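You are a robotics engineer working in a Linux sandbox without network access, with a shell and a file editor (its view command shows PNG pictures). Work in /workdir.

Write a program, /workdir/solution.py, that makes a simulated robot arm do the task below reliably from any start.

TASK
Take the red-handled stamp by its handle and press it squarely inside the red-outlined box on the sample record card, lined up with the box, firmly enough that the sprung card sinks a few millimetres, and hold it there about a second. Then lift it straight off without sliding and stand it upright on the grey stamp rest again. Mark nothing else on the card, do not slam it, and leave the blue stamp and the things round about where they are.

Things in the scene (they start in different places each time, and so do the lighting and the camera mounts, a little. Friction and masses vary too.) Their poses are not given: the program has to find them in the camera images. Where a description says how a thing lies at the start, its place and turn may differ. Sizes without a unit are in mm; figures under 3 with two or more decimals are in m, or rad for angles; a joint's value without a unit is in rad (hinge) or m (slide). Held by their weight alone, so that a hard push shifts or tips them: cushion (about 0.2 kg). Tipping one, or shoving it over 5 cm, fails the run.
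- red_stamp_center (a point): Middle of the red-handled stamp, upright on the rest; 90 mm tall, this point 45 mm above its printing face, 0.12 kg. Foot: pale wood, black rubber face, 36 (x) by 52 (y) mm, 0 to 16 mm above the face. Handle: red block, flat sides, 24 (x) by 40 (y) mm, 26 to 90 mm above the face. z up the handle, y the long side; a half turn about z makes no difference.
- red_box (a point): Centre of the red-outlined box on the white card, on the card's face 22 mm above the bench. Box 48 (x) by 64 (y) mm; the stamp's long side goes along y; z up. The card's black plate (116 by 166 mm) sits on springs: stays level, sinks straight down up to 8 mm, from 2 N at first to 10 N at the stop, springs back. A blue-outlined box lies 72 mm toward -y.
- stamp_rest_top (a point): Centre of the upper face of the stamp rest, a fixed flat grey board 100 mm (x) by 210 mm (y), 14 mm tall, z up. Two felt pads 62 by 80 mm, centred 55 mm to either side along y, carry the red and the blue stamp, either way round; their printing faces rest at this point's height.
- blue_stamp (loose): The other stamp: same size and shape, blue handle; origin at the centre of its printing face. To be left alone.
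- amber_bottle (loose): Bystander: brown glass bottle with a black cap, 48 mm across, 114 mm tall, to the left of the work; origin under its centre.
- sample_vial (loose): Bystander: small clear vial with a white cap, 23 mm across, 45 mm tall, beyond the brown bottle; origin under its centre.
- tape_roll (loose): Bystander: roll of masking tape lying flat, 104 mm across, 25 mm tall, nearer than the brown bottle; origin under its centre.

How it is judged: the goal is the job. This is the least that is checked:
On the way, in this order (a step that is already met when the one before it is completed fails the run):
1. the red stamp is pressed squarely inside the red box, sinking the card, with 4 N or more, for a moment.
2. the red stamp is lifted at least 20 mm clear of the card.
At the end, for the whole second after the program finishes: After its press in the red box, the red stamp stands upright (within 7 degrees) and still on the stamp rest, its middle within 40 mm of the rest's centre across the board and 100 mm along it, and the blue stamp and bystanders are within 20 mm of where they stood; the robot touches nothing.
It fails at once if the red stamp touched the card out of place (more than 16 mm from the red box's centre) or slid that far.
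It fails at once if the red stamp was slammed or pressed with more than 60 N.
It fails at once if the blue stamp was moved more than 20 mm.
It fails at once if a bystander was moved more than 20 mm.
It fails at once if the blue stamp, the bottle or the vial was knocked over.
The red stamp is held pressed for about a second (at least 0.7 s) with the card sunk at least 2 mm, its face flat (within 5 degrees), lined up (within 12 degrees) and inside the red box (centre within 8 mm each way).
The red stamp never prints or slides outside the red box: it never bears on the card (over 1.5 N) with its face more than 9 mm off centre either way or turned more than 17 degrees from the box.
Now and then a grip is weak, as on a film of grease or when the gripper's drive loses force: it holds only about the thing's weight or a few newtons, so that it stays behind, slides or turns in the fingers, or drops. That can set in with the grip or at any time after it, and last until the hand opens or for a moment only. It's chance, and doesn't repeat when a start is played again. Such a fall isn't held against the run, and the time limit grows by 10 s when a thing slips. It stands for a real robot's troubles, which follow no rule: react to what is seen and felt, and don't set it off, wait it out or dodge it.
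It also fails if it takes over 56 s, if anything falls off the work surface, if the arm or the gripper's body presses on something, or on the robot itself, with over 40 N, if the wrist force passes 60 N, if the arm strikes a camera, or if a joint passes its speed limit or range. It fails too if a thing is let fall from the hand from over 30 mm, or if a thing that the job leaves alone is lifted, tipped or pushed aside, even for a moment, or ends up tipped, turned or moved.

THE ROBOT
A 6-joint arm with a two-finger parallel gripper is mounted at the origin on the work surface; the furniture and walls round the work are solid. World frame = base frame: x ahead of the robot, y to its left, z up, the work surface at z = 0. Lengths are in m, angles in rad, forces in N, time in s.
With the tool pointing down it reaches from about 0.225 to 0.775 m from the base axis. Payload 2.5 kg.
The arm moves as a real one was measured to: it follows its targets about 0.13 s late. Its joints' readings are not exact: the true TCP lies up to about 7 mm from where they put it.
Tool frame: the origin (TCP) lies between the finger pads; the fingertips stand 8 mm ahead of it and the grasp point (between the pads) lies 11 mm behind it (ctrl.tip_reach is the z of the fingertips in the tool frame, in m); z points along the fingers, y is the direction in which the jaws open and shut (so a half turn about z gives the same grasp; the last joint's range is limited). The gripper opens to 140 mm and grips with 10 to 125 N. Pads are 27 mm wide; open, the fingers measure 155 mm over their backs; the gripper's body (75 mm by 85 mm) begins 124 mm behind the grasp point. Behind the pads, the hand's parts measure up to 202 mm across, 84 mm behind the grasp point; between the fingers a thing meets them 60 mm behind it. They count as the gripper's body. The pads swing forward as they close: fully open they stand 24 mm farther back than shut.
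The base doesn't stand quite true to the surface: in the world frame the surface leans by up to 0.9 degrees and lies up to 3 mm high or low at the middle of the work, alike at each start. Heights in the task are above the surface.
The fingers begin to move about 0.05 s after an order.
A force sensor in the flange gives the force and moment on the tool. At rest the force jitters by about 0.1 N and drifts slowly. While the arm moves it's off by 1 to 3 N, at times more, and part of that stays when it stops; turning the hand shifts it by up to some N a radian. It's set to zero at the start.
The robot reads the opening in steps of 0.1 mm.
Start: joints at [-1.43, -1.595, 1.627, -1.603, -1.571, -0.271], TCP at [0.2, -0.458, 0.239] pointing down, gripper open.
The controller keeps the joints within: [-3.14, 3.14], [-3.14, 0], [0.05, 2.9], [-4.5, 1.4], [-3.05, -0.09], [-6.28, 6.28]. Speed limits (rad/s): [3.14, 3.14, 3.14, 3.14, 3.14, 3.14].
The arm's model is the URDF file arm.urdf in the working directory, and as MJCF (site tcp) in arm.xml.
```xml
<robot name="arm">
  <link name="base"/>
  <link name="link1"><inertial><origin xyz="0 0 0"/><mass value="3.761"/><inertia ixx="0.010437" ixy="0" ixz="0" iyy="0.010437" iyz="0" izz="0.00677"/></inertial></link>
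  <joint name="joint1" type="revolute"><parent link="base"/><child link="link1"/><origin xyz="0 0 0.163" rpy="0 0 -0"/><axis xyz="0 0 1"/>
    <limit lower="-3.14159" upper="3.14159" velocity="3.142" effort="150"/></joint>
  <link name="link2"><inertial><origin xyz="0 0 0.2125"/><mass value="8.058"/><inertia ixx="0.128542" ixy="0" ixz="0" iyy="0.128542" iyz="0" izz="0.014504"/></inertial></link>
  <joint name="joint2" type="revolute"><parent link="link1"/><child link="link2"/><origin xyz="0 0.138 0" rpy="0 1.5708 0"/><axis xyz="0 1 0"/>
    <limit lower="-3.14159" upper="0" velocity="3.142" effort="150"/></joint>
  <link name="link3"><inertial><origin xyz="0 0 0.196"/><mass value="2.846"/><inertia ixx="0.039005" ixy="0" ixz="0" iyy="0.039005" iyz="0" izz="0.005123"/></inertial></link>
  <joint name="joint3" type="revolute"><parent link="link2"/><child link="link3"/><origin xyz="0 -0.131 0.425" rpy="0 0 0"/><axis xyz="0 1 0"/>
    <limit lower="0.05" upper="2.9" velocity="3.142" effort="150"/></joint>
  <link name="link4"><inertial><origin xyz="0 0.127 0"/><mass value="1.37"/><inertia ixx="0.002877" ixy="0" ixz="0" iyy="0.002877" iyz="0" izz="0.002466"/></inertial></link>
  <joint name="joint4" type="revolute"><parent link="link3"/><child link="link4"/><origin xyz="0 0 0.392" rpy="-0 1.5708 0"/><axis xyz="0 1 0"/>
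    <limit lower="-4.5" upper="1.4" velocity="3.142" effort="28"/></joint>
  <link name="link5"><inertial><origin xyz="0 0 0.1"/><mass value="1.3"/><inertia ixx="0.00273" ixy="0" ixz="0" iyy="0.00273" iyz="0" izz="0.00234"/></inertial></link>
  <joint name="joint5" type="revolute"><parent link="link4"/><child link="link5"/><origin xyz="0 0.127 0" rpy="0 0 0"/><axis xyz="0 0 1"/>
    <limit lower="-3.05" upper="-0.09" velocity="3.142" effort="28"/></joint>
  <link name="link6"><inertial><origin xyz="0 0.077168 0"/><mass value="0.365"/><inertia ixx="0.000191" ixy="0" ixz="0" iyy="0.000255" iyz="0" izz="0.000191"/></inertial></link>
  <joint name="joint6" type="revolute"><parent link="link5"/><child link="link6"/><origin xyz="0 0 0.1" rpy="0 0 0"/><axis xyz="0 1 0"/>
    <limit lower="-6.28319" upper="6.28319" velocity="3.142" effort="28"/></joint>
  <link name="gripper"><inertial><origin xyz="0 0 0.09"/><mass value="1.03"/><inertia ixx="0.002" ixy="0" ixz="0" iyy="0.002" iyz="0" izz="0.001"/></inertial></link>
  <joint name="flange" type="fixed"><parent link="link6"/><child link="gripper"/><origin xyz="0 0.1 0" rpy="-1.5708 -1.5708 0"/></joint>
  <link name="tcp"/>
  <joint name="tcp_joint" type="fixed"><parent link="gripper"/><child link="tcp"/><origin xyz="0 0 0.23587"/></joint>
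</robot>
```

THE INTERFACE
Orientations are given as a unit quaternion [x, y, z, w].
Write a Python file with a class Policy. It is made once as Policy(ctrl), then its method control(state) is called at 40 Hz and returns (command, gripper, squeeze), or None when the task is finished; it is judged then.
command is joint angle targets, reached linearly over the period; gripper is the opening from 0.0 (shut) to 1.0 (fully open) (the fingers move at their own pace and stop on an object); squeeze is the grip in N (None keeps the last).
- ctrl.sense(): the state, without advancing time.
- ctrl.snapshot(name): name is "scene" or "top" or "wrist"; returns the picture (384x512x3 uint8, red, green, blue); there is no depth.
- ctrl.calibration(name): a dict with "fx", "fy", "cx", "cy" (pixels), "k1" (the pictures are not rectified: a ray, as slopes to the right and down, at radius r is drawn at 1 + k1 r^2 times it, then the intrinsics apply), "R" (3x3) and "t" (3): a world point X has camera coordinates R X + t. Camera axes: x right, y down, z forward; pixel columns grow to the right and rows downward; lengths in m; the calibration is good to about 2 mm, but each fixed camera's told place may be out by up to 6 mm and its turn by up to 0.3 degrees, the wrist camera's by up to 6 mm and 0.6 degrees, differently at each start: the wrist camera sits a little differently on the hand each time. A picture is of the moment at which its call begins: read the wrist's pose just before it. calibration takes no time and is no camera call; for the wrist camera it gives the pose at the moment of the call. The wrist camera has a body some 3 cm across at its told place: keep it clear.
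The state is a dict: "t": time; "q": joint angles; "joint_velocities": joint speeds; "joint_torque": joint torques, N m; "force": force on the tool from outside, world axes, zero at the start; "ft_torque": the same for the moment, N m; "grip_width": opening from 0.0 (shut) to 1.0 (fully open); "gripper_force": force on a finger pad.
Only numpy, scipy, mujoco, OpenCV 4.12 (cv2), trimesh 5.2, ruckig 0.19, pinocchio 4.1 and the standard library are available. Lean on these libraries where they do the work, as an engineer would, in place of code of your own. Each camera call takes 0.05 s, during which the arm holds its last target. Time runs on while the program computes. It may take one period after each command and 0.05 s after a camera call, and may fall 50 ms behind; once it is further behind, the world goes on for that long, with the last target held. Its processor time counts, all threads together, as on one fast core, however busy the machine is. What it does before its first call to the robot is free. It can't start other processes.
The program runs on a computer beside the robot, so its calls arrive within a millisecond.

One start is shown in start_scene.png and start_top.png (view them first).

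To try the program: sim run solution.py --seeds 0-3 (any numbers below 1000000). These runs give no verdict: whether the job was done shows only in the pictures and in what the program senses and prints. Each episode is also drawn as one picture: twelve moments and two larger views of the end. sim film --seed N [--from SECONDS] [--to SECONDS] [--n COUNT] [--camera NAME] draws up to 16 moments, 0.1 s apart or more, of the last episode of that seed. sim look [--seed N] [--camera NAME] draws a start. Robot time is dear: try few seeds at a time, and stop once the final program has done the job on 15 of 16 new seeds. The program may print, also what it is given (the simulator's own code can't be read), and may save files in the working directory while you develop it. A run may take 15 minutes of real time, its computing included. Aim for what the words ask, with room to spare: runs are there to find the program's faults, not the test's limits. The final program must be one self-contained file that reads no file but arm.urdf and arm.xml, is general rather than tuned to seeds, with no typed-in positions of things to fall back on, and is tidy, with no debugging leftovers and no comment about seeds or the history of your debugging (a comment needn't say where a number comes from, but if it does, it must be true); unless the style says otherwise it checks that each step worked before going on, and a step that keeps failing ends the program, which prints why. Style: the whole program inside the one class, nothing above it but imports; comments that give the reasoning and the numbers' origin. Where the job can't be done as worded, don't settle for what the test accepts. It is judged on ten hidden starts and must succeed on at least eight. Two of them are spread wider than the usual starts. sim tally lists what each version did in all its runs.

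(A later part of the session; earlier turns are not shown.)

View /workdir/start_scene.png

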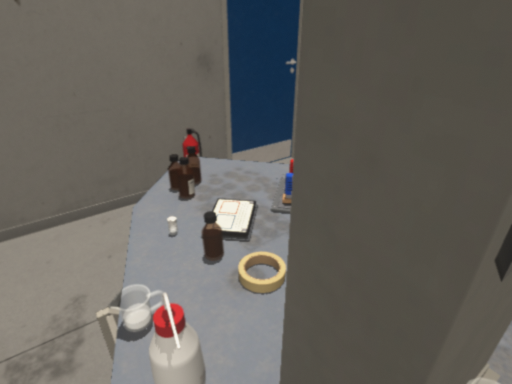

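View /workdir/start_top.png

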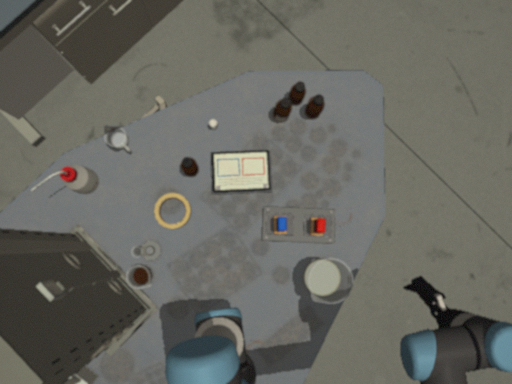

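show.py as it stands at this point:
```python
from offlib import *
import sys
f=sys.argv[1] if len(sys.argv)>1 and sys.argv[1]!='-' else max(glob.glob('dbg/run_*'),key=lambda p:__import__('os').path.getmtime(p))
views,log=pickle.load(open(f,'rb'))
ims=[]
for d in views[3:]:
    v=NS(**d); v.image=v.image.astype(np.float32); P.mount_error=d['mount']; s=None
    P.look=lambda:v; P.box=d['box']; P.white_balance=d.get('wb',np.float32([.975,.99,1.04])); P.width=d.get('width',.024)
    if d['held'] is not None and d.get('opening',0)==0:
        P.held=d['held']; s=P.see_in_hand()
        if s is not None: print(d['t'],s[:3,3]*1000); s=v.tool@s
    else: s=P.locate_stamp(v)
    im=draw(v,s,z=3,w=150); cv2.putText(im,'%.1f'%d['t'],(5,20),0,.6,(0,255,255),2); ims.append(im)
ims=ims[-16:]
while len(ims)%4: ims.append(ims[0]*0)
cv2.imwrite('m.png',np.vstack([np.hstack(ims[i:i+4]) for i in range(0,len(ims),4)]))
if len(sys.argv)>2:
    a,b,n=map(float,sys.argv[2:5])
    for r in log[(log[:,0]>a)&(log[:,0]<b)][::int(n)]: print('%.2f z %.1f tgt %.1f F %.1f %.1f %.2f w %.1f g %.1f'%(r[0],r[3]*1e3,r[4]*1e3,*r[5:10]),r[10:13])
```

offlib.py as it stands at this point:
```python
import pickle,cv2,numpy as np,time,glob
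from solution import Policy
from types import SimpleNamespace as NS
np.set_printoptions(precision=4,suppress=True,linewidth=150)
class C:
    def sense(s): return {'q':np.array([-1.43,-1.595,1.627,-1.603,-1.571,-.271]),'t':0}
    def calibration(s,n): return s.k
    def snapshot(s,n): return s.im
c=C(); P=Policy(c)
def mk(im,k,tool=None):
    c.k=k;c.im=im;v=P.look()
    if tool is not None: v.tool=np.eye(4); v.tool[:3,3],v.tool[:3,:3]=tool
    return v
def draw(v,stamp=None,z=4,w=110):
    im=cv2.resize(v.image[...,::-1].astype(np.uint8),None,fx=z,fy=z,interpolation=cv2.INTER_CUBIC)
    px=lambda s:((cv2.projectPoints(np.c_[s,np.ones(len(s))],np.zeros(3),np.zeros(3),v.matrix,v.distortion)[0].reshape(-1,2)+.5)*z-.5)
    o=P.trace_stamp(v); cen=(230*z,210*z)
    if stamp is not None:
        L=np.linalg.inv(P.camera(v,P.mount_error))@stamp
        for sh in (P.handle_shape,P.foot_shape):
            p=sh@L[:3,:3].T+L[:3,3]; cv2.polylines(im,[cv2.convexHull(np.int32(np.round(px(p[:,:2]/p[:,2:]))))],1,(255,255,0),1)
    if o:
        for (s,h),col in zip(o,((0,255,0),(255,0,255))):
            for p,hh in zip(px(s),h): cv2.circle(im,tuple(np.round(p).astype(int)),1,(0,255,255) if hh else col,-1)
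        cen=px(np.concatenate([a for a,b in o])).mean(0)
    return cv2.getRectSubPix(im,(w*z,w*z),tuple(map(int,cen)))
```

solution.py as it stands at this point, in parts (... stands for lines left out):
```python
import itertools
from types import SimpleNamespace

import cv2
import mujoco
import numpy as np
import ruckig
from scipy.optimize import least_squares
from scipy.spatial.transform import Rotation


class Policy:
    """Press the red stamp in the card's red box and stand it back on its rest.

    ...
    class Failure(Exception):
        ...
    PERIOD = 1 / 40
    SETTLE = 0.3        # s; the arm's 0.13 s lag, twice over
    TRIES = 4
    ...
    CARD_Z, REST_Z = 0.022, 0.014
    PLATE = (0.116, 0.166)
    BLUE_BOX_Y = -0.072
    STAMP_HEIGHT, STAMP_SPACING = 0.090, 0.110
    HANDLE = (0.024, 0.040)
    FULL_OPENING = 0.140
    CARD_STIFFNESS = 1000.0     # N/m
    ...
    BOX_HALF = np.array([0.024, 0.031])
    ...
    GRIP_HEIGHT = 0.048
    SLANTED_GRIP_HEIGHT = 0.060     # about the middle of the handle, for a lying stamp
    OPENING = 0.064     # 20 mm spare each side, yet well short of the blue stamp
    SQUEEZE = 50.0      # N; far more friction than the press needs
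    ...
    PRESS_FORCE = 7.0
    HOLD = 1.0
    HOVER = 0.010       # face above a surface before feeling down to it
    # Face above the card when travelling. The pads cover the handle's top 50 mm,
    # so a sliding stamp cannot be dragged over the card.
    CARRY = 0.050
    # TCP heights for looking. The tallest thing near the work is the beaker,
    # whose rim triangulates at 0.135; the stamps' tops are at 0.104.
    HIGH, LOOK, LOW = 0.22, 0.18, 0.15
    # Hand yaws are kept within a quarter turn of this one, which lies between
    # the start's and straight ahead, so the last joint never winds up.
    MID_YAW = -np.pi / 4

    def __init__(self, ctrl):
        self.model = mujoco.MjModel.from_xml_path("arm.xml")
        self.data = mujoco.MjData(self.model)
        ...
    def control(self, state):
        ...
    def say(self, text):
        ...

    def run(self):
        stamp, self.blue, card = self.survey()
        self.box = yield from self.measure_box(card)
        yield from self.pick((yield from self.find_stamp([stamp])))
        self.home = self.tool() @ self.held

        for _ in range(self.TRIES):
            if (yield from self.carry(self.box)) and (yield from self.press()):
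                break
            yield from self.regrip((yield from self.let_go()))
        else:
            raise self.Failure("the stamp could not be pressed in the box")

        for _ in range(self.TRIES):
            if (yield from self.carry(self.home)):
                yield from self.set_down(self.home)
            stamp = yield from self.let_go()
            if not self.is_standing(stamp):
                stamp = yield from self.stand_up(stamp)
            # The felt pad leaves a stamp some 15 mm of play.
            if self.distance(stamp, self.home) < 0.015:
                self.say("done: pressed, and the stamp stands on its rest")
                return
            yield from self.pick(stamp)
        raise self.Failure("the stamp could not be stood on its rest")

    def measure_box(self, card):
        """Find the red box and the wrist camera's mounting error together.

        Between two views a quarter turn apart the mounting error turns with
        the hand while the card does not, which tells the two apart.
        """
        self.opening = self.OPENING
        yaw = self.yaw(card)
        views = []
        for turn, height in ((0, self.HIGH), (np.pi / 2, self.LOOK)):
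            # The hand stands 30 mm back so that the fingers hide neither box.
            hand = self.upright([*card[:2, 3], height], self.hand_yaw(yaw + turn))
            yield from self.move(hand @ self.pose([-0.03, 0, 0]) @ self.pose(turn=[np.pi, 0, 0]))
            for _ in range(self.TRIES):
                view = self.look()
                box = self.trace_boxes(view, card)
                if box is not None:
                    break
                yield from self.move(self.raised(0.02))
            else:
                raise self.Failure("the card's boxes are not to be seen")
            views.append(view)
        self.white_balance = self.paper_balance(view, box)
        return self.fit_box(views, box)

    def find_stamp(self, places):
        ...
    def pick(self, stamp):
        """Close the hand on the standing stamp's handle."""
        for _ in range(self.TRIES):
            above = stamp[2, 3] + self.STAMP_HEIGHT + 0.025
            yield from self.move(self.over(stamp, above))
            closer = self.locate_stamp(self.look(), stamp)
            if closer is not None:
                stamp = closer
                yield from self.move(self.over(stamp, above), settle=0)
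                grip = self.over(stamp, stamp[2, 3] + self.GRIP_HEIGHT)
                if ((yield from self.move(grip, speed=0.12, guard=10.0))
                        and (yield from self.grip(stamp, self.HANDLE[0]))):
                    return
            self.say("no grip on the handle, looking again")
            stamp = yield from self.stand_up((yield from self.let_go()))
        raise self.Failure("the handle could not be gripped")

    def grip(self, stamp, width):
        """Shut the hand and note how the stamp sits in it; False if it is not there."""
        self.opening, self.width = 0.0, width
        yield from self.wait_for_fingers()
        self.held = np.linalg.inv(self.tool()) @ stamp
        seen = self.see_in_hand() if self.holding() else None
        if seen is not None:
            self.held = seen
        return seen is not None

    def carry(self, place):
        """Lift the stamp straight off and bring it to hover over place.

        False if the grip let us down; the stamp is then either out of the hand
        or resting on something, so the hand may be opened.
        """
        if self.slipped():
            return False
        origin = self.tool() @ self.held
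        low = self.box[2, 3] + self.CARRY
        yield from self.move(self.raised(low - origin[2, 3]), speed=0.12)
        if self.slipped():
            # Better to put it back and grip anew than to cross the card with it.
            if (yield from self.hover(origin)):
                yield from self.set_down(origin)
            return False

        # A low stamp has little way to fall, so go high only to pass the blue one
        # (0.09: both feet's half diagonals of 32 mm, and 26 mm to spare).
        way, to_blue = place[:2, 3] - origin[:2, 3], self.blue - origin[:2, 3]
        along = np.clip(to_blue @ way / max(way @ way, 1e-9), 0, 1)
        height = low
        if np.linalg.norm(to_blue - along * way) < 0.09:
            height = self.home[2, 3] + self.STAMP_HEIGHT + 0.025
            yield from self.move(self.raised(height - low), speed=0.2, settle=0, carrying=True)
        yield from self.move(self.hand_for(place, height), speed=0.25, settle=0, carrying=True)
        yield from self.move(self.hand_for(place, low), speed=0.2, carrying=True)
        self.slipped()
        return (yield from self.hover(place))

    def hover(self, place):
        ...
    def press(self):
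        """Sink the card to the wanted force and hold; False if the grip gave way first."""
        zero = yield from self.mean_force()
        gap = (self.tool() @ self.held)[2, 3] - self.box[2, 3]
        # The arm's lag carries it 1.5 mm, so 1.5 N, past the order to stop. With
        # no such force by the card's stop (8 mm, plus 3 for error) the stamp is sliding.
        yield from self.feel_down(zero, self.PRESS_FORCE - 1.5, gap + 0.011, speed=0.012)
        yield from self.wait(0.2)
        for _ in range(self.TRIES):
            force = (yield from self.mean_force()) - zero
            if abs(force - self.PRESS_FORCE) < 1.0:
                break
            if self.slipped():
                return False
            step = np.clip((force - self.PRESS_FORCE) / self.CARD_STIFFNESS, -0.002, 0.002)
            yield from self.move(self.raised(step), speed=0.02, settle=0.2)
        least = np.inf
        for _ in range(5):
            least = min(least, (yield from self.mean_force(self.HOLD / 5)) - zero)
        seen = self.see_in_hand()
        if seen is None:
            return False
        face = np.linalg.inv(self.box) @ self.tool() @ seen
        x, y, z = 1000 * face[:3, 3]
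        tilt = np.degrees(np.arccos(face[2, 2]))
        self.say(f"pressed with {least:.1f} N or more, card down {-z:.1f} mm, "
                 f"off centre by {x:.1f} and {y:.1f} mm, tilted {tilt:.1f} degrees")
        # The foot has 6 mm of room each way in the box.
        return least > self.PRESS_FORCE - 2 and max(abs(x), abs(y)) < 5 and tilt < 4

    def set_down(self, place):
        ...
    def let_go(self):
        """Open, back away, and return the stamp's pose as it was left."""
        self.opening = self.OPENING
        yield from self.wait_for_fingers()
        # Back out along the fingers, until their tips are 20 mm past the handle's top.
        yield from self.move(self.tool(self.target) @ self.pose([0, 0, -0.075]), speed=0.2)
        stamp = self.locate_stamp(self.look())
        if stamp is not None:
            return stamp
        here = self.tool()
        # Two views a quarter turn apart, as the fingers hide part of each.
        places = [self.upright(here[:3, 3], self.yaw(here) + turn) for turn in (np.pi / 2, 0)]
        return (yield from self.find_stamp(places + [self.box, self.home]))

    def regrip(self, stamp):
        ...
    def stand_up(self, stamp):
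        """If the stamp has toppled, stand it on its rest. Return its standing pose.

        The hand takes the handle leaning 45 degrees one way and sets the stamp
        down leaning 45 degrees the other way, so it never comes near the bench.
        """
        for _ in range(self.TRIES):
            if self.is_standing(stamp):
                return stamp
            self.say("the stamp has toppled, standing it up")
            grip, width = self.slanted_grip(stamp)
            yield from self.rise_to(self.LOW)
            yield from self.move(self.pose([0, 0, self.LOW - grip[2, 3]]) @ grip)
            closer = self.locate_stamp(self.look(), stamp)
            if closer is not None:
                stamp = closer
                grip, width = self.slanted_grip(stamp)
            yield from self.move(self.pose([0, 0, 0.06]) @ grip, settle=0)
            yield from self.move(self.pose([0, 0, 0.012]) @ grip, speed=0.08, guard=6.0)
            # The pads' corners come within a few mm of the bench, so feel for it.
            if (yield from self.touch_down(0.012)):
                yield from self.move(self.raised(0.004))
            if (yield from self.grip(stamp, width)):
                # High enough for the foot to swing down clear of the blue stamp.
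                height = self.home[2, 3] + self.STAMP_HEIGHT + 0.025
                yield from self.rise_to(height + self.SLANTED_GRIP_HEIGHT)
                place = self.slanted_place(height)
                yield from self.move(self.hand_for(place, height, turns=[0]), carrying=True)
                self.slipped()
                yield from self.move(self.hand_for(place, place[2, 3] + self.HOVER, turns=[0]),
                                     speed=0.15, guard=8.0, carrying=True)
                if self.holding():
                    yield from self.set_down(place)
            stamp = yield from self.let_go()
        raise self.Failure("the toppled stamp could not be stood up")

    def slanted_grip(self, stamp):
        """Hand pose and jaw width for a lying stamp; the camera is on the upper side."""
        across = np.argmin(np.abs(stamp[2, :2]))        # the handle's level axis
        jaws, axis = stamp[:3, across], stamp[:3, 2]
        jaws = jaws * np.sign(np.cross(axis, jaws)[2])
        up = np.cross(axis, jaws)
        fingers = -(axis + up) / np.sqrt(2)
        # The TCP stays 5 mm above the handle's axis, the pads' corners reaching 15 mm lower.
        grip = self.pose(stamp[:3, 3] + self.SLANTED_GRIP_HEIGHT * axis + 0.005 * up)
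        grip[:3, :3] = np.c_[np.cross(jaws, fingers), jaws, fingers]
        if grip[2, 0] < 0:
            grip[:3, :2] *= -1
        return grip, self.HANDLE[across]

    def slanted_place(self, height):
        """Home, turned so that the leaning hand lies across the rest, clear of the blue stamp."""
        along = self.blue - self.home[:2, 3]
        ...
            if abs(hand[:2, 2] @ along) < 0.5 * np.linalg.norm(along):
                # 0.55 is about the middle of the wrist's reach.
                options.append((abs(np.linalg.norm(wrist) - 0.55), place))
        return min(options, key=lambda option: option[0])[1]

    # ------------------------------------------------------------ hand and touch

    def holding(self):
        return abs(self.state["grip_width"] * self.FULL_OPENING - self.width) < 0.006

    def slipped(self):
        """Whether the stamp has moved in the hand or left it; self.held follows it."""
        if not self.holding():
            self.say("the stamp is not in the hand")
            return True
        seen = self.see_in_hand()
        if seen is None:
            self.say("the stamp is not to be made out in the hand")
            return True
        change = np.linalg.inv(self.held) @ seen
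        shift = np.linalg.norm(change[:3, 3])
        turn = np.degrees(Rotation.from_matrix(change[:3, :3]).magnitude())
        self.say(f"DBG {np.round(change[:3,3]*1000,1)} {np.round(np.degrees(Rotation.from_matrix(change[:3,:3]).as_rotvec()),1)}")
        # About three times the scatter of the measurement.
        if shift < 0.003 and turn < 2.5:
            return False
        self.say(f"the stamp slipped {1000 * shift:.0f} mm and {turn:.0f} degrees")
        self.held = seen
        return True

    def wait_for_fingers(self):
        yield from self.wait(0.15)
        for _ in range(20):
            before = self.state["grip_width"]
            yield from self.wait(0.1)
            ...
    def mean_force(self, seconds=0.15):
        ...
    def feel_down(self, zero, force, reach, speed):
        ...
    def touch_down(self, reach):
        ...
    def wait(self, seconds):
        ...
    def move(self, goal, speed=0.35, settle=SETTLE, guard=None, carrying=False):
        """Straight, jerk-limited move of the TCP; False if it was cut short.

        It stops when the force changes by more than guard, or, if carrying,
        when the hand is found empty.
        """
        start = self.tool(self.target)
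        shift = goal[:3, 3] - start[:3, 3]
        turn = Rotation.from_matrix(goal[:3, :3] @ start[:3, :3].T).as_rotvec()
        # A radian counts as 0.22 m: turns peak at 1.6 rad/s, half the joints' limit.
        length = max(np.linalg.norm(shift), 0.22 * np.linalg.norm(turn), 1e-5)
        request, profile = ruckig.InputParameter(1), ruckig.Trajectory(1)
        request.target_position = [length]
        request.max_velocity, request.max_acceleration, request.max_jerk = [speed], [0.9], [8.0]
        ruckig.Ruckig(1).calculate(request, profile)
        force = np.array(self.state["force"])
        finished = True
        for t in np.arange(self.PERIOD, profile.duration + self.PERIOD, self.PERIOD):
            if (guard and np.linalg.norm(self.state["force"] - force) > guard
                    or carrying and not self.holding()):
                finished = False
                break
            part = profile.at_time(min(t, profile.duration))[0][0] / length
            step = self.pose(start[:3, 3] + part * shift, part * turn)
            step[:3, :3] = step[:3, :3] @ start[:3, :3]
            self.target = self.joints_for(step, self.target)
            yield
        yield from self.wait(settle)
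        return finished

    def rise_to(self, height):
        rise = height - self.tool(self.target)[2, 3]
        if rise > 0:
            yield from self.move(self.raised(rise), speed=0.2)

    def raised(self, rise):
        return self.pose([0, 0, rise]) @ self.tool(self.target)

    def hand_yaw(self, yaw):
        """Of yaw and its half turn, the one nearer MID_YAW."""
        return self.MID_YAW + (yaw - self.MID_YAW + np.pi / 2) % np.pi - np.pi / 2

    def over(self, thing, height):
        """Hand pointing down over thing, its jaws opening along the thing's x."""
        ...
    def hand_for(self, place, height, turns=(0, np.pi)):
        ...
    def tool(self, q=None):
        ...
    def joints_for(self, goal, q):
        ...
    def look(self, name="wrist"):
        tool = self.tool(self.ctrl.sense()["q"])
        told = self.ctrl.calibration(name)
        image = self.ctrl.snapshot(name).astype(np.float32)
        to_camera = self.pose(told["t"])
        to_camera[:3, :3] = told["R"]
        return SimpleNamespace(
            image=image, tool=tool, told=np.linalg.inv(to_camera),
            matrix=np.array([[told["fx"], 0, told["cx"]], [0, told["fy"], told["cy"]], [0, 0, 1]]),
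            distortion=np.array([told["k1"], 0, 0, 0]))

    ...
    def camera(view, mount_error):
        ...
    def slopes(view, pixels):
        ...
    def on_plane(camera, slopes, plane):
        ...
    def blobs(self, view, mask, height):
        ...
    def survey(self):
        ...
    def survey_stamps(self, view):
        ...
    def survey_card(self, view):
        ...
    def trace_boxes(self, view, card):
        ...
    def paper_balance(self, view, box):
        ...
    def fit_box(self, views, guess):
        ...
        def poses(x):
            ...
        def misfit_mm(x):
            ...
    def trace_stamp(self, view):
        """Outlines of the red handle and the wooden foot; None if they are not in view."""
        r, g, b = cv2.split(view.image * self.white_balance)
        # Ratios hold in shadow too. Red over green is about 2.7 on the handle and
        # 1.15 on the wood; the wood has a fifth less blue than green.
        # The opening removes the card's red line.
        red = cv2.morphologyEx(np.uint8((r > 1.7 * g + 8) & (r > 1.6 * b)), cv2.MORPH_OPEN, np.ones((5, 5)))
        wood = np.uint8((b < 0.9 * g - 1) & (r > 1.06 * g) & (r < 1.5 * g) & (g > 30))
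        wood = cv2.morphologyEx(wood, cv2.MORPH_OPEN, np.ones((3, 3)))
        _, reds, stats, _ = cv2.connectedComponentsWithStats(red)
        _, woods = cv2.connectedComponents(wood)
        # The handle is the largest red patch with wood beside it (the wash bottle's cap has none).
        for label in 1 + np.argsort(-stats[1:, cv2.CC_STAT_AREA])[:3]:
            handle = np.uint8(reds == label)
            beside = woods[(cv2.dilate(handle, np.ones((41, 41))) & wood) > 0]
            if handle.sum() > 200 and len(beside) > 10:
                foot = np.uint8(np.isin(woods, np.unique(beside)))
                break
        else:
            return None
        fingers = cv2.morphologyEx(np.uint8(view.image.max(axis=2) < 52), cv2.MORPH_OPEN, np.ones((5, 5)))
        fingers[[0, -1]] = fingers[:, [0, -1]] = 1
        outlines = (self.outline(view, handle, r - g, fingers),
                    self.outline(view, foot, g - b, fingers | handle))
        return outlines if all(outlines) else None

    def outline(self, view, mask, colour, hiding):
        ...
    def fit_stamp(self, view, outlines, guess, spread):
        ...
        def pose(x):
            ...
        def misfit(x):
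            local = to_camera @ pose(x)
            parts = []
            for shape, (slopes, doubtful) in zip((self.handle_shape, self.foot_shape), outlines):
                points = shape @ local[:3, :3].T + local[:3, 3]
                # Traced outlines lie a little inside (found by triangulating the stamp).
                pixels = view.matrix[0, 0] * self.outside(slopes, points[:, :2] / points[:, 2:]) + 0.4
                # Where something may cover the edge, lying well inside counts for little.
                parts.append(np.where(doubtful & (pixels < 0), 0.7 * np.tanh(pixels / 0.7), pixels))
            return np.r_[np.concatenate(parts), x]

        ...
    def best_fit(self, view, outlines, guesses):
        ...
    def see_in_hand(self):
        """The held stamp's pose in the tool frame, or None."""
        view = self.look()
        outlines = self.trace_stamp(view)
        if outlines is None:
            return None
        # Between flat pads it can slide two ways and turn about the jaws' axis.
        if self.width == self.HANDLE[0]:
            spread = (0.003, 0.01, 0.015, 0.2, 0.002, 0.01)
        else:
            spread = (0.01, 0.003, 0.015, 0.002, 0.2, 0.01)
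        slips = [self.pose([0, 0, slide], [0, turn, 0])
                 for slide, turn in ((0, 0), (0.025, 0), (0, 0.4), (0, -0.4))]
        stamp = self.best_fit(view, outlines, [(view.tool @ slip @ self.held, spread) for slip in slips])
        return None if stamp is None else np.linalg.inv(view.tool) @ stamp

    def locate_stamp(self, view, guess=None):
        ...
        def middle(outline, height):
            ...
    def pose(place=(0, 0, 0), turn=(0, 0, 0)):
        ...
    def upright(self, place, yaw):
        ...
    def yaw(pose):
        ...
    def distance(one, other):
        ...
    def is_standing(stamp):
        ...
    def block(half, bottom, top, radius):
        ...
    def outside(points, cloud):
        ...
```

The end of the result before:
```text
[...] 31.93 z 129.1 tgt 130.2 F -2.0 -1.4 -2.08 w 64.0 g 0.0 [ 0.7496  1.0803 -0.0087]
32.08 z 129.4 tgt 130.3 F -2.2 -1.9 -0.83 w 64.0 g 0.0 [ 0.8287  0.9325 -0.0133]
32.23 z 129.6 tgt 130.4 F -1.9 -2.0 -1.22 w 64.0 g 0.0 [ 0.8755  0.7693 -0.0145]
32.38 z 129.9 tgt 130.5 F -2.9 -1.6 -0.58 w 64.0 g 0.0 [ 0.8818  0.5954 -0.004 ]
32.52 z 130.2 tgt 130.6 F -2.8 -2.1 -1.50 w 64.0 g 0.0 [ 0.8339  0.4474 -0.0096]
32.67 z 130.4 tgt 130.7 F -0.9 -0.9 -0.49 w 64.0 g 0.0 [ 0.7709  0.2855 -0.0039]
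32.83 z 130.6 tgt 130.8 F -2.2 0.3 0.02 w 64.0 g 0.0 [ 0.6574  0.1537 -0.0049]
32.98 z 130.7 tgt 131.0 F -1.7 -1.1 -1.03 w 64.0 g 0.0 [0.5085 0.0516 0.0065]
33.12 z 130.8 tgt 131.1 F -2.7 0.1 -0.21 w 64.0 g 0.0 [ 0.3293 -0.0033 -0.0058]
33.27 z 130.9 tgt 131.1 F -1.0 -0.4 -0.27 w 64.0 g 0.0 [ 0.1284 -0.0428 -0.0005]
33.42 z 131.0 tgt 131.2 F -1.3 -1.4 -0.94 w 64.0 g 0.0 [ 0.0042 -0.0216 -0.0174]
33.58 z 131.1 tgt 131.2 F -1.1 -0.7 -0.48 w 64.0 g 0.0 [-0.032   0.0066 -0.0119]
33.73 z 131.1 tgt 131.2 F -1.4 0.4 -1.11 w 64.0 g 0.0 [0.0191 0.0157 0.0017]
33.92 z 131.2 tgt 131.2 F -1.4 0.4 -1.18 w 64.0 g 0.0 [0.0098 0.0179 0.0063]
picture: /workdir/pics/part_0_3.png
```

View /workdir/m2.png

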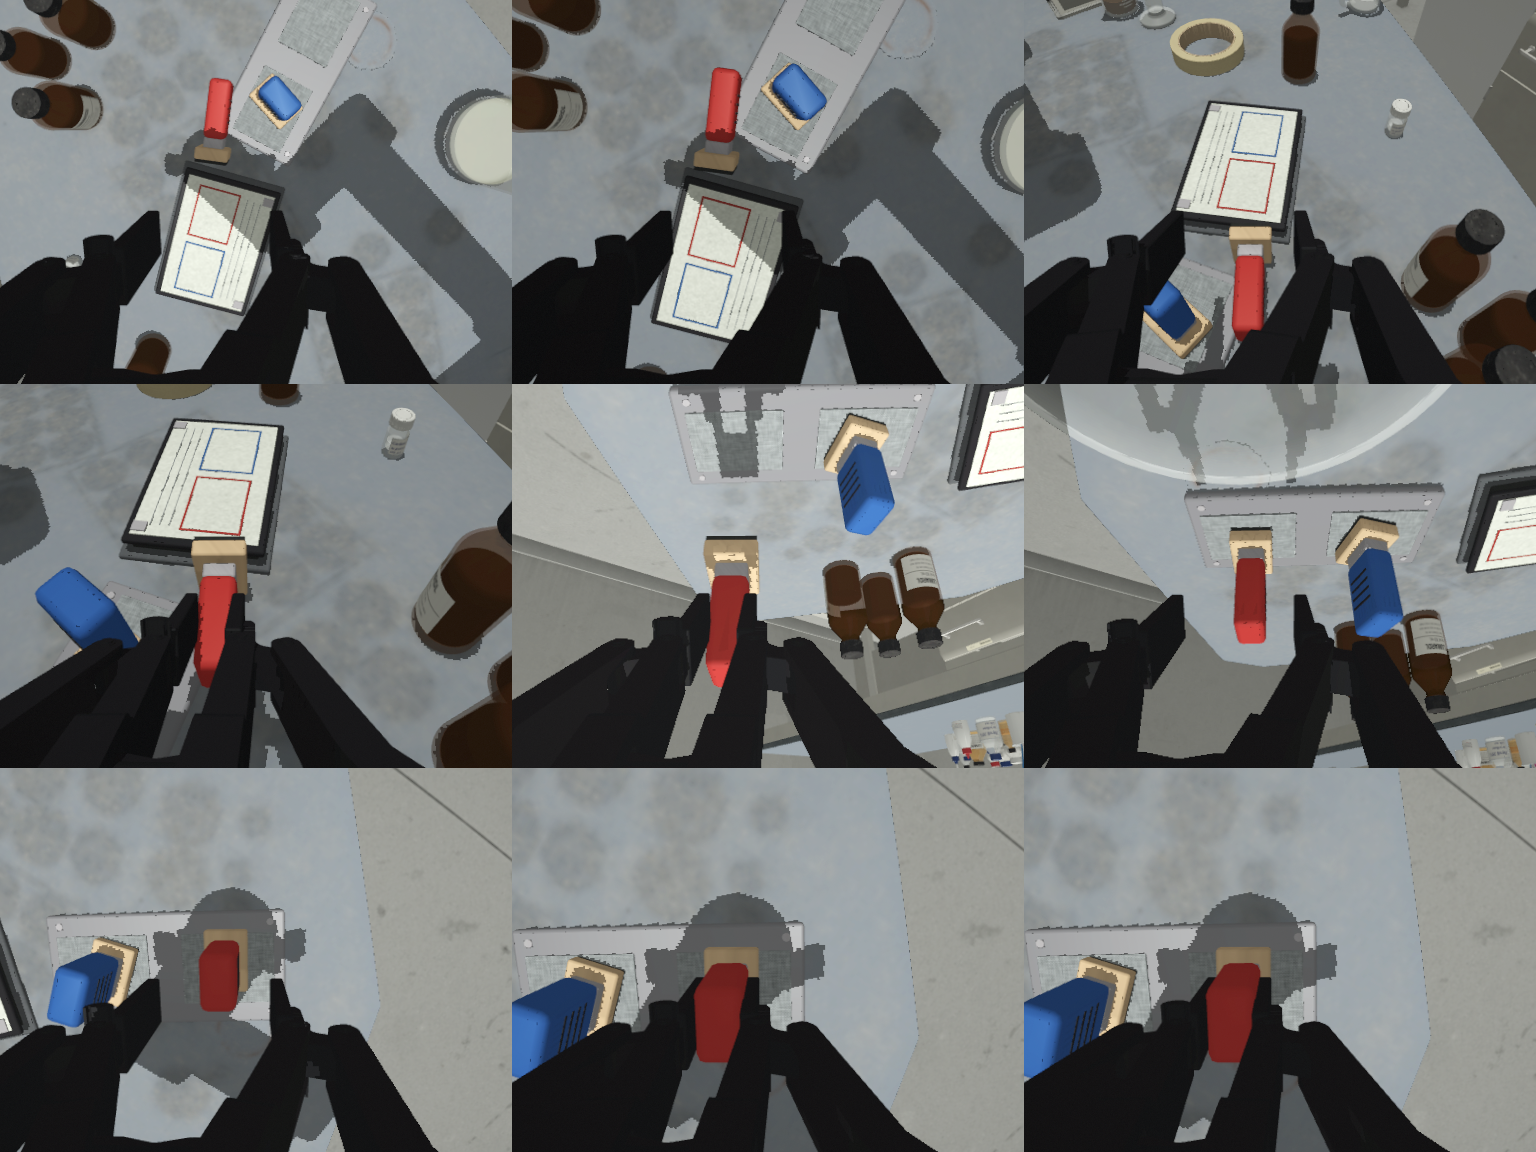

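```bash
cd /workdir; python3 - <<'E'
s=open('solution.py').read()
def between(a,b,new):
    global s
    i=s.index(a); j=s.index(b,i); s=s[:i]+new+s[j:]
def rep(a,b):
    global s
    assert s.count(a)==1,a; s=s.replace(a,b)
rep("from scipy.optimize","from scipy import ndimage\nfrom scipy.optimize")
between("        if self.slipped():\n            return False\n        origin","    def hover",'''        if self.slipped() or self.weak():
            return False
        origin = self.tool() @ self.held
        low = self.box[2, 3] + self.CARRY
        yield from self.move(self.raised(low - origin[2, 3]), speed=0.12)
        if self.slipped() or self.weak():
            # Better to put it back and grip anew than to cross the card with it.
            if (yield from self.hover(origin)):
                yield from self.set_down(origin)
            return False
        for goal in self.route(origin, place, low):
            if not (yield from self.move(goal, speed=0.25, settle=0, carrying=True)):
                break
        yield from self.wait(self.SETTLE)
        self.slipped()
        return (yield from self.hover(place))

    def route(self, origin, place, low):
        """Hand poses from origin to place: straight, else round the blue stamp, else over it.

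        Kept low and beside the blue stamp, a stamp that falls does little harm.
        """
        def clear(a, b):
            # The red foot's and the blue handle's half diagonals add up to 55 mm.
            along = np.clip((self.blue - a) @ (b - a) / max((b - a) @ (b - a), 1e-9), 0, 1)
            return np.linalg.norm(a + along * (b - a) - self.blue) > 0.072

        start, end = origin[:2, 3], place[:2, 3]
        arrival = self.hand_for(place, low)
        if clear(start, end):
            return [arrival]
        aside = (end - start)[::-1] * [-1, 1] / np.linalg.norm(end - start)
        for via in (self.blue + 0.11 * aside, self.blue - 0.11 * aside):
            if self.FREE_X[0] < via[0] < self.FREE_X[1] and clear(start, via) and clear(via, end):
                halfway = self.blend(self.tool(self.target), arrival, 0.5)
                halfway[:2, 3] = via
                return [halfway, arrival]
        high = self.above_stamps()
        return [self.raised(high - low), self.hand_for(place, high), arrival]

''')
rep('''        for _ in range(self.TRIES):
            goal = self.hand_for(place, place[2, 3] + self.HOVER)
''','''        for _ in range(self.TRIES):
            if not self.holding():
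                break
            goal = self.hand_for(place, place[2, 3] + self.HOVER)
''')
rep("above = stamp[2, 3] + self.STAMP_HEIGHT + 0.025","above = max(stamp[2, 3] + self.STAMP_HEIGHT + 0.025, self.above_stamps())")
rep("height = self.home[2, 3] + self.STAMP_HEIGHT + 0.025","height = self.above_stamps()")
rep("    def hand_yaw(",'''    def above_stamps(self):
        """A height 25 mm clear of a stamp that stands on the rest."""
        return self.box[2, 3] - self.CARD_Z + self.REST_Z + self.STAMP_HEIGHT + 0.025

    def hand_yaw(''')
rep("seen = self.see_in_hand() if self.holding() else None","seen = self.see_in_hand() if self.holding() and not self.weak() else None")
rep("(8 mm, plus 3 for error)","(8 mm, plus 5 for error)");rep("gap + 0.011","gap + 0.013")
between("        x, y, z = 1000 * face","        # The foot has 6",'''        x, y = 1000 * face[:2, 3]
        tilt = np.degrees(np.arccos(min(face[2, 2], 1)))
        self.say(f"held {least:.1f} N or more, off centre by {x:.1f} and {y:.1f} mm, "
                 f"tilted {tilt:.1f} degrees")
''')
rep("for turn in (np.pi / 2, 0)]","for turn in (0, np.pi / 2)]")
rep("self.pose([-0.03, 0, 0])","self.pose([-0.045, 0, 0])");rep("stands 30 mm back","stands 45 mm back")
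between("    def holding(self):","        change = np.linalg.inv(self.held)",'''    def holding(self):
        # Pinched at the tips the pads lean in by some mm; empty, they shut.
        return self.state["grip_width"] * self.FULL_OPENING > self.width / 2

    def weak(self):
        """Whether the pads press with far less than was ordered."""
        weak = self.state["gripper_force"] < self.SQUEEZE / 3
        if weak:
            self.say(f"the grip has only {self.state['gripper_force']:.0f} N")
        return weak

    def slipped(self):
        """Whether the stamp has moved in the hand or left it; self.held follows it."""
        for _ in range(self.TRIES):
            if not self.holding():
                self.say("the stamp has left the hand")
                return True
            seen = self.see_in_hand()
            if seen is not None:
                break
        else:
            raise self.Failure("the stamp cannot be made out in the hand")
''')
rep('''        tool = self.tool(self.ctrl.sense()["q"])
''','''        self.state = self.ctrl.sense()
        tool = self.tool()
''')
rep("((0, 0), (0.025, 0), (0, 0.4), (0, -0.4))","((0, 0), (0.02, 0), (0.04, 0), (0.01, 0.4), (0.01, -0.4))")
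rep("# About three times the scatter of the measurement.","# Without a slip the measurement wanders by up to 1.5 mm and half a degree.")
# motion
between("        shift = goal[:3, 3] - start[:3, 3]","        request, profile",'''        # A radian counts as 0.22 m: turns peak at 1.6 rad/s, half the joints' limit.
        turn = Rotation.from_matrix(goal[:3, :3] @ start[:3, :3].T).magnitude()
        length = max(np.linalg.norm(goal[:3, 3] - start[:3, 3]), 0.22 * turn, 1e-5)
''')
between("            step = self.pose(start[:3, 3] + part","            yield\n        yield from self.wait(settle)",'''            self.target = self.joints_for(self.blend(start, goal, part), self.target)
''')
rep("    def rise_to(",'''    def blend(self, start, goal, part):
        """Hand pose part of the way from start to goal.

        Yaw and lean are blended separately, so the hand never leans more on the
        way than at either end.
        """
        first, last = (Rotation.from_matrix(pose[:3, :3]).as_euler("ZYX") for pose in (start, goal))
        angles = first + part * ((last - first + np.pi) % (2 * np.pi) - np.pi)
        return self.pose(start[:3, 3] + part * (goal[:3, 3] - start[:3, 3]),
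                         Rotation.from_euler("ZYX", angles).as_rotvec())

    def rise_to(''')
rep("    # Hand yaws are kept","""    # In the pictures the bench's fixed things end at x = 0.33 (beaker) and begin
    # again at about 0.72 (bottles); a detour keeps 80 mm inside that.
    FREE_X = (0.41, 0.64)
    # Hand yaws are kept""")
# slanted pick
rep('''            grip, width = self.slanted_grip(stamp)
            yield from self.rise_to(self.LOW)
''','''            grip, width = self.slanted_grip(stamp)
            self.opening = width + 0.024
            yield from self.rise_to(self.LOW)
''')
rep('''        if grip[2, 0] < 0:
            grip[:3, :2] *= -1
''','''        if grip[2, 0] < 0:
            grip[:3, :2] *= -1
        # Below the blue stamp's top, the leaning hand fills about this much of the bench.
        to_blue = self.blue - grip[:2, 3]
        if -0.03 < to_blue @ axis[:2] < 0.14 and abs(to_blue @ jaws[:2]) < 0.08:
            raise self.Failure("the toppled stamp cannot be reached without hitting the blue one")
''')
# feet
between("        _, woods = cv2.connectedComponents(wood)","        fingers = cv2.morph",'''        count, woods = cv2.connectedComponents(wood)
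        blue = cv2.morphologyEx(np.uint8(b > 1.8 * r + 8), cv2.MORPH_OPEN, np.ones((5, 5)))
        to_blue = cv2.distanceTransform(1 - blue, cv2.DIST_L2, 3).clip(max=1000)
        # The handle is the largest red patch with wood beside it (the wash bottle's
        # cap has none). Wood that is nearer to the blue handle is the other stamp's.
        for label in 1 + np.argsort(-stats[1:, cv2.CC_STAT_AREA])[:3]:
            handle = np.uint8(reds == label)
            to_red = cv2.distanceTransform(1 - handle, cv2.DIST_L2, 3)
            feet = [piece for piece in np.unique(woods[(to_red < 22) & (wood > 0)])
                    if np.mean((to_red - to_blue)[woods == piece]) < 0]
            if handle.sum() > 200 and feet:
                foot = np.uint8(np.isin(woods, feet))
                break
        else:
            return None
''')
rep("count, woods","_, woods"); rep("from scipy import ndimage\n","")
rep("(r > 1.06 * g)","(r > 1.03 * g)")
rep("# Traced outlines lie a little inside (found by triangulating the stamp).","# Traced outlines lie a little inside; 0.4 pixels makes the height\n                # from a single picture agree with that from triangulation.")
open('solution.py','w').write(s)
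E
python3 show.py dbg/run_1986176.pkl | head -30
rm -f pics/look_*; for s in $(seq 100 129); do sim look --seed $s --camera top >/dev/null; done; ls pics | head -50 | tr '\n' ' '
cat > off3.py <<'E'
from offlib import *
import os
k=pickle.load(open(sorted(glob.glob('dbg/start_*'))[0],'rb'))['top'][1]
fs=sorted(glob.glob('pics/look_*'),key=os.path.getmtime); ims=[]
for f in fs:
    im=cv2.imread(f); v=mk(im[...,::-1],k); a=P.survey_stamps(v); b=P.survey_card(v)
    print(f,None if a is None else (a[0][:2,3],a[1],round(np.degrees(P.yaw(a[0])))),None if b is None else (b[:2,3],round(np.degrees(P.yaw(b))%180)))
    ims.append(im[60:330,130:420])
cv2.imwrite('m.png',np.vstack([np.hstack(ims[i:i+6]) for i in range(0,30,6)]))
E
python3 off3.py
```

View /workdir/m.png

```text
  0.0 s  DBG fit 3.98 [ 539.7 -323.    95.4] -9.4 1.00
  0.0 s  DBG fit 0.30 [ 522.5 -326.6   17.9] 78.9 1.00
  0.0 s  DBG fit 5.24 [ 538.6 -323.7   80.4] -8.9 1.00
  0.0 s  DBG fit 0.36 [ 522.6 -326.6   17.9] 78.8 1.00
  0.0 s  DBG fit 0.26 [ 522.4 -327.1   18.3] 79.0 1.00
8.925 [-0.1994  0.4953 47.7881]
  0.0 s  DBG fit 0.27 [ 522.4 -327.1   18.4] 79.1 1.00
8.925 [-0.1968  0.4957 47.6475]
  0.0 s  DBG fit 0.27 [ 522.3 -327.    76.8] 79.1 1.00
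10.075 [-0.1711  0.5212 47.468 ]
  0.0 s  DBG fit 7.17 [ 579.4 -192.7  174.8] -29.0 1.00
  0.0 s  DBG fit 7.16 [ 579.4 -192.6  173.3] -28.0 1.00
  0.0 s  DBG fit 7.84 [ 582.6 -194.2  127.1] -159.3 1.00
  0.0 s  DBG fit 3.21 [ 592.  -139.3   22.8] -0.3 0.01
  0.0 s  DBG fit 0.24 [ 585.1 -141.8   36.4] 10.4 0.00
  0.0 s  DBG fit 8.94 [ 578.2 -193.9  151.7] -32.6 1.00
  0.0 s  DBG fit 9.89 [ 571.  -195.4  128.2] 6.4 1.00
  0.0 s  DBG fit 9.87 [ 570.1 -195.   134.7] -174.3 1.00
  0.0 s  DBG fit 3.34 [ 578.9 -142.5   33.7] 0.4 0.01
  0.0 s  DBG fit 0.20 [ 584.8 -142.1   36.3] 10.3 0.00
  0.0 s  DBG fit 13.41 [ 594.6 -191.5   33.2] 15.8 1.00
  0.0 s  DBG fit 13.28 [ 595.  -192.8   37.1] 15.8 1.00
  0.0 s  DBG fit 13.25 [ 595.2 -193.1   38.2] -164.3 1.00
  0.0 s  DBG fit 4.42 [ 589.2 -136.8   28.1] 109.6 -0.04
  0.0 s  DBG fit 0.31 [ 584.5 -144.5   34.9] 10.3 -0.00
  0.0 s  DBG fit 0.29 [ 584.4 -143.6   35.2] 10.6 -0.02
22.825 [26.8858  0.37   59.3099]
  0.0 s  DBG fit 0.25 [ 522.9 -327.2  132.6] 78.9 1.00
26.225 [26.7353  0.2859 60.0732]
  0.0 s  DBG fit 5.45 [ 517.6 -333.4   15.3] -13.1 1.00
film_10_2.png film_10_3.png film_11_4.png film_3_1.png film_4_1.png film_8_2.png film_8_3.png film_8_4.png film_8_5.png look_10.png look_11.png look_12.png look_13.png look_14.png look_15.png look_16.png look_17.png look_18.png look_19.png look_20.png look_21.png look_22.png look_23.png look_24.png look_25.png look_26.png look_27.png look_28.png look_29.png look_30.png look_31.png look_32.png look_33.png look_34.png look_35.png look_36.png look_7.png look_8.png look_9.png part_0_3.png pics/look_7.png (array([ 0.6009, -0.254 ]), array([ 0.5767, -0.145 ]), -77) (array([ 0.4022, -0.28  ]), 165)
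pics/look_8.png (array([ 0.4834, -0.2612]), array([ 0.4701, -0.3653]), 83) (array([ 0.5715, -0.029 ]), 1)
pics/look_9.png (array([ 0.6098, -0.0157]), array([ 0.617 , -0.1154]), 94) (array([ 0.5269, -0.2972]), 175)
pics/look_10.png (array([ 0.4583, -0.246 ]), array([ 0.4465, -0.1387]), -84) (array([0.5308, 0.0079]), 9)
pics/look_11.png (array([ 0.5465, -0.1635]), array([ 0.5525, -0.0551]), -93) (array([ 0.4598, -0.3457]), 169)
pics/look_12.png (array([ 0.4386, -0.2245]), array([ 0.4093, -0.3247]), 74) (array([0.4084, 0.0015]), 6)
pics/look_13.png (array([ 0.4828, -0.1356]), array([ 0.4626, -0.2461]), 80) (array([0.6101, 0.0184]), 177)
pics/look_14.png (array([ 0.5128, -0.3004]), array([ 0.4907, -0.1895]), -79) (array([ 0.6079, -0.0243]), 171)
pics/look_15.png (array([ 0.5774, -0.0411]), array([ 0.5775, -0.1554]), 90) (array([ 0.507 , -0.3031]), 8)
pics/look_16.png (array([ 0.5574, -0.0831]), array([ 0.538 , -0.1924]), 80) (array([ 0.3901, -0.2158]), 175)
pics/look_17.png (array([ 0.4644, -0.3451]), array([ 0.4571, -0.238 ]), -86) (array([ 0.4175, -0.0268]), 179)
pics/look_18.png (array([0.4812, 0.0026]), array([ 0.5097, -0.103 ]), 105) (array([ 0.4094, -0.2621]), 5)
pics/look_19.png (array([ 0.5326, -0.2   ]), array([ 0.5447, -0.1015]), -97) (array([ 0.5206, -0.3491]), 166)
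pics/look_20.png (array([0.6498, 0.0433]), array([ 0.6219, -0.0628]), 75) (array([ 0.5136, -0.3031]), 0)
pics/look_21.png (array([ 0.3931, -0.2039]), array([ 0.3911, -0.3113]), 89) (array([ 0.5796, -0.1861]), 4)
pics/look_22.png (array([ 0.5454, -0.342 ]), array([ 0.5241, -0.2349]), -79) (array([ 0.5212, -0.0785]), 172)
pics/look_23.png (array([ 0.4263, -0.3336]), array([ 0.4208, -0.2187]), -87) (array([ 0.382 , -0.0691]), 8)
pics/look_24.png (array([ 0.3939, -0.2469]), array([ 0.4014, -0.1396]), -94) (array([ 0.59  , -0.2311]), 174)
pics/look_25.png (array([ 0.4194, -0.3181]), array([ 0.4003, -0.2129]), -80) (array([ 0.5692, -0.103 ]), 167)
pics/look_26.png (array([ 0.6095, -0.1537]), array([ 0.6282, -0.0573]), -101) (array([ 0.4567, -0.189 ]), 1)
pics/look_27.png (array([ 0.419 , -0.1116]), array([ 0.406, -0.214]), 83) (array([ 0.6035, -0.2662]), 4)
pics/look_28.png (array([0.4111, 0.049 ]), array([ 0.4073, -0.0584]), 88) (array([ 0.4939, -0.2203]), 1)
pics/look_29.png (array([ 0.4908, -0.0417]), array([ 0.4616, -0.1396]), 73) (array([ 0.4863, -0.3296]), 172)
pics/look_30.png (array([ 0.6022, -0.219 ]), array([ 0.5798, -0.3218]), 78) (array([ 0.5606, -0.0002]), 169)
pics/look_31.png (array([ 0.4769, -0.1808]), array([ 0.4802, -0.2858]), 92) (array([0.4722, 0.0017]), 7)
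pics/look_32.png (array([ 0.5421, -0.0528]), array([ 0.5644, -0.1627]), 101) (array([ 0.5327, -0.3495]), 169)
pics/look_33.png (array([ 0.5895, -0.0888]), array([0.586 , 0.0173]), -88) (array([ 0.4171, -0.1787]), 13)
pics/look_34.png (array([0.5591, 0.0202]), array([ 0.5787, -0.0878]), 100) (array([ 0.494 , -0.3391]), 11)
pics/look_35.png (array([ 0.5402, -0.134 ]), array([ 0.5629, -0.2474]), 101) (array([0.5951, 0.0227]), 177)
pics/look_36.png (array([ 0.4505, -0.1795]), array([ 0.4421, -0.2807]), 85) (array([0.6387, 0.0211]), 8)
```

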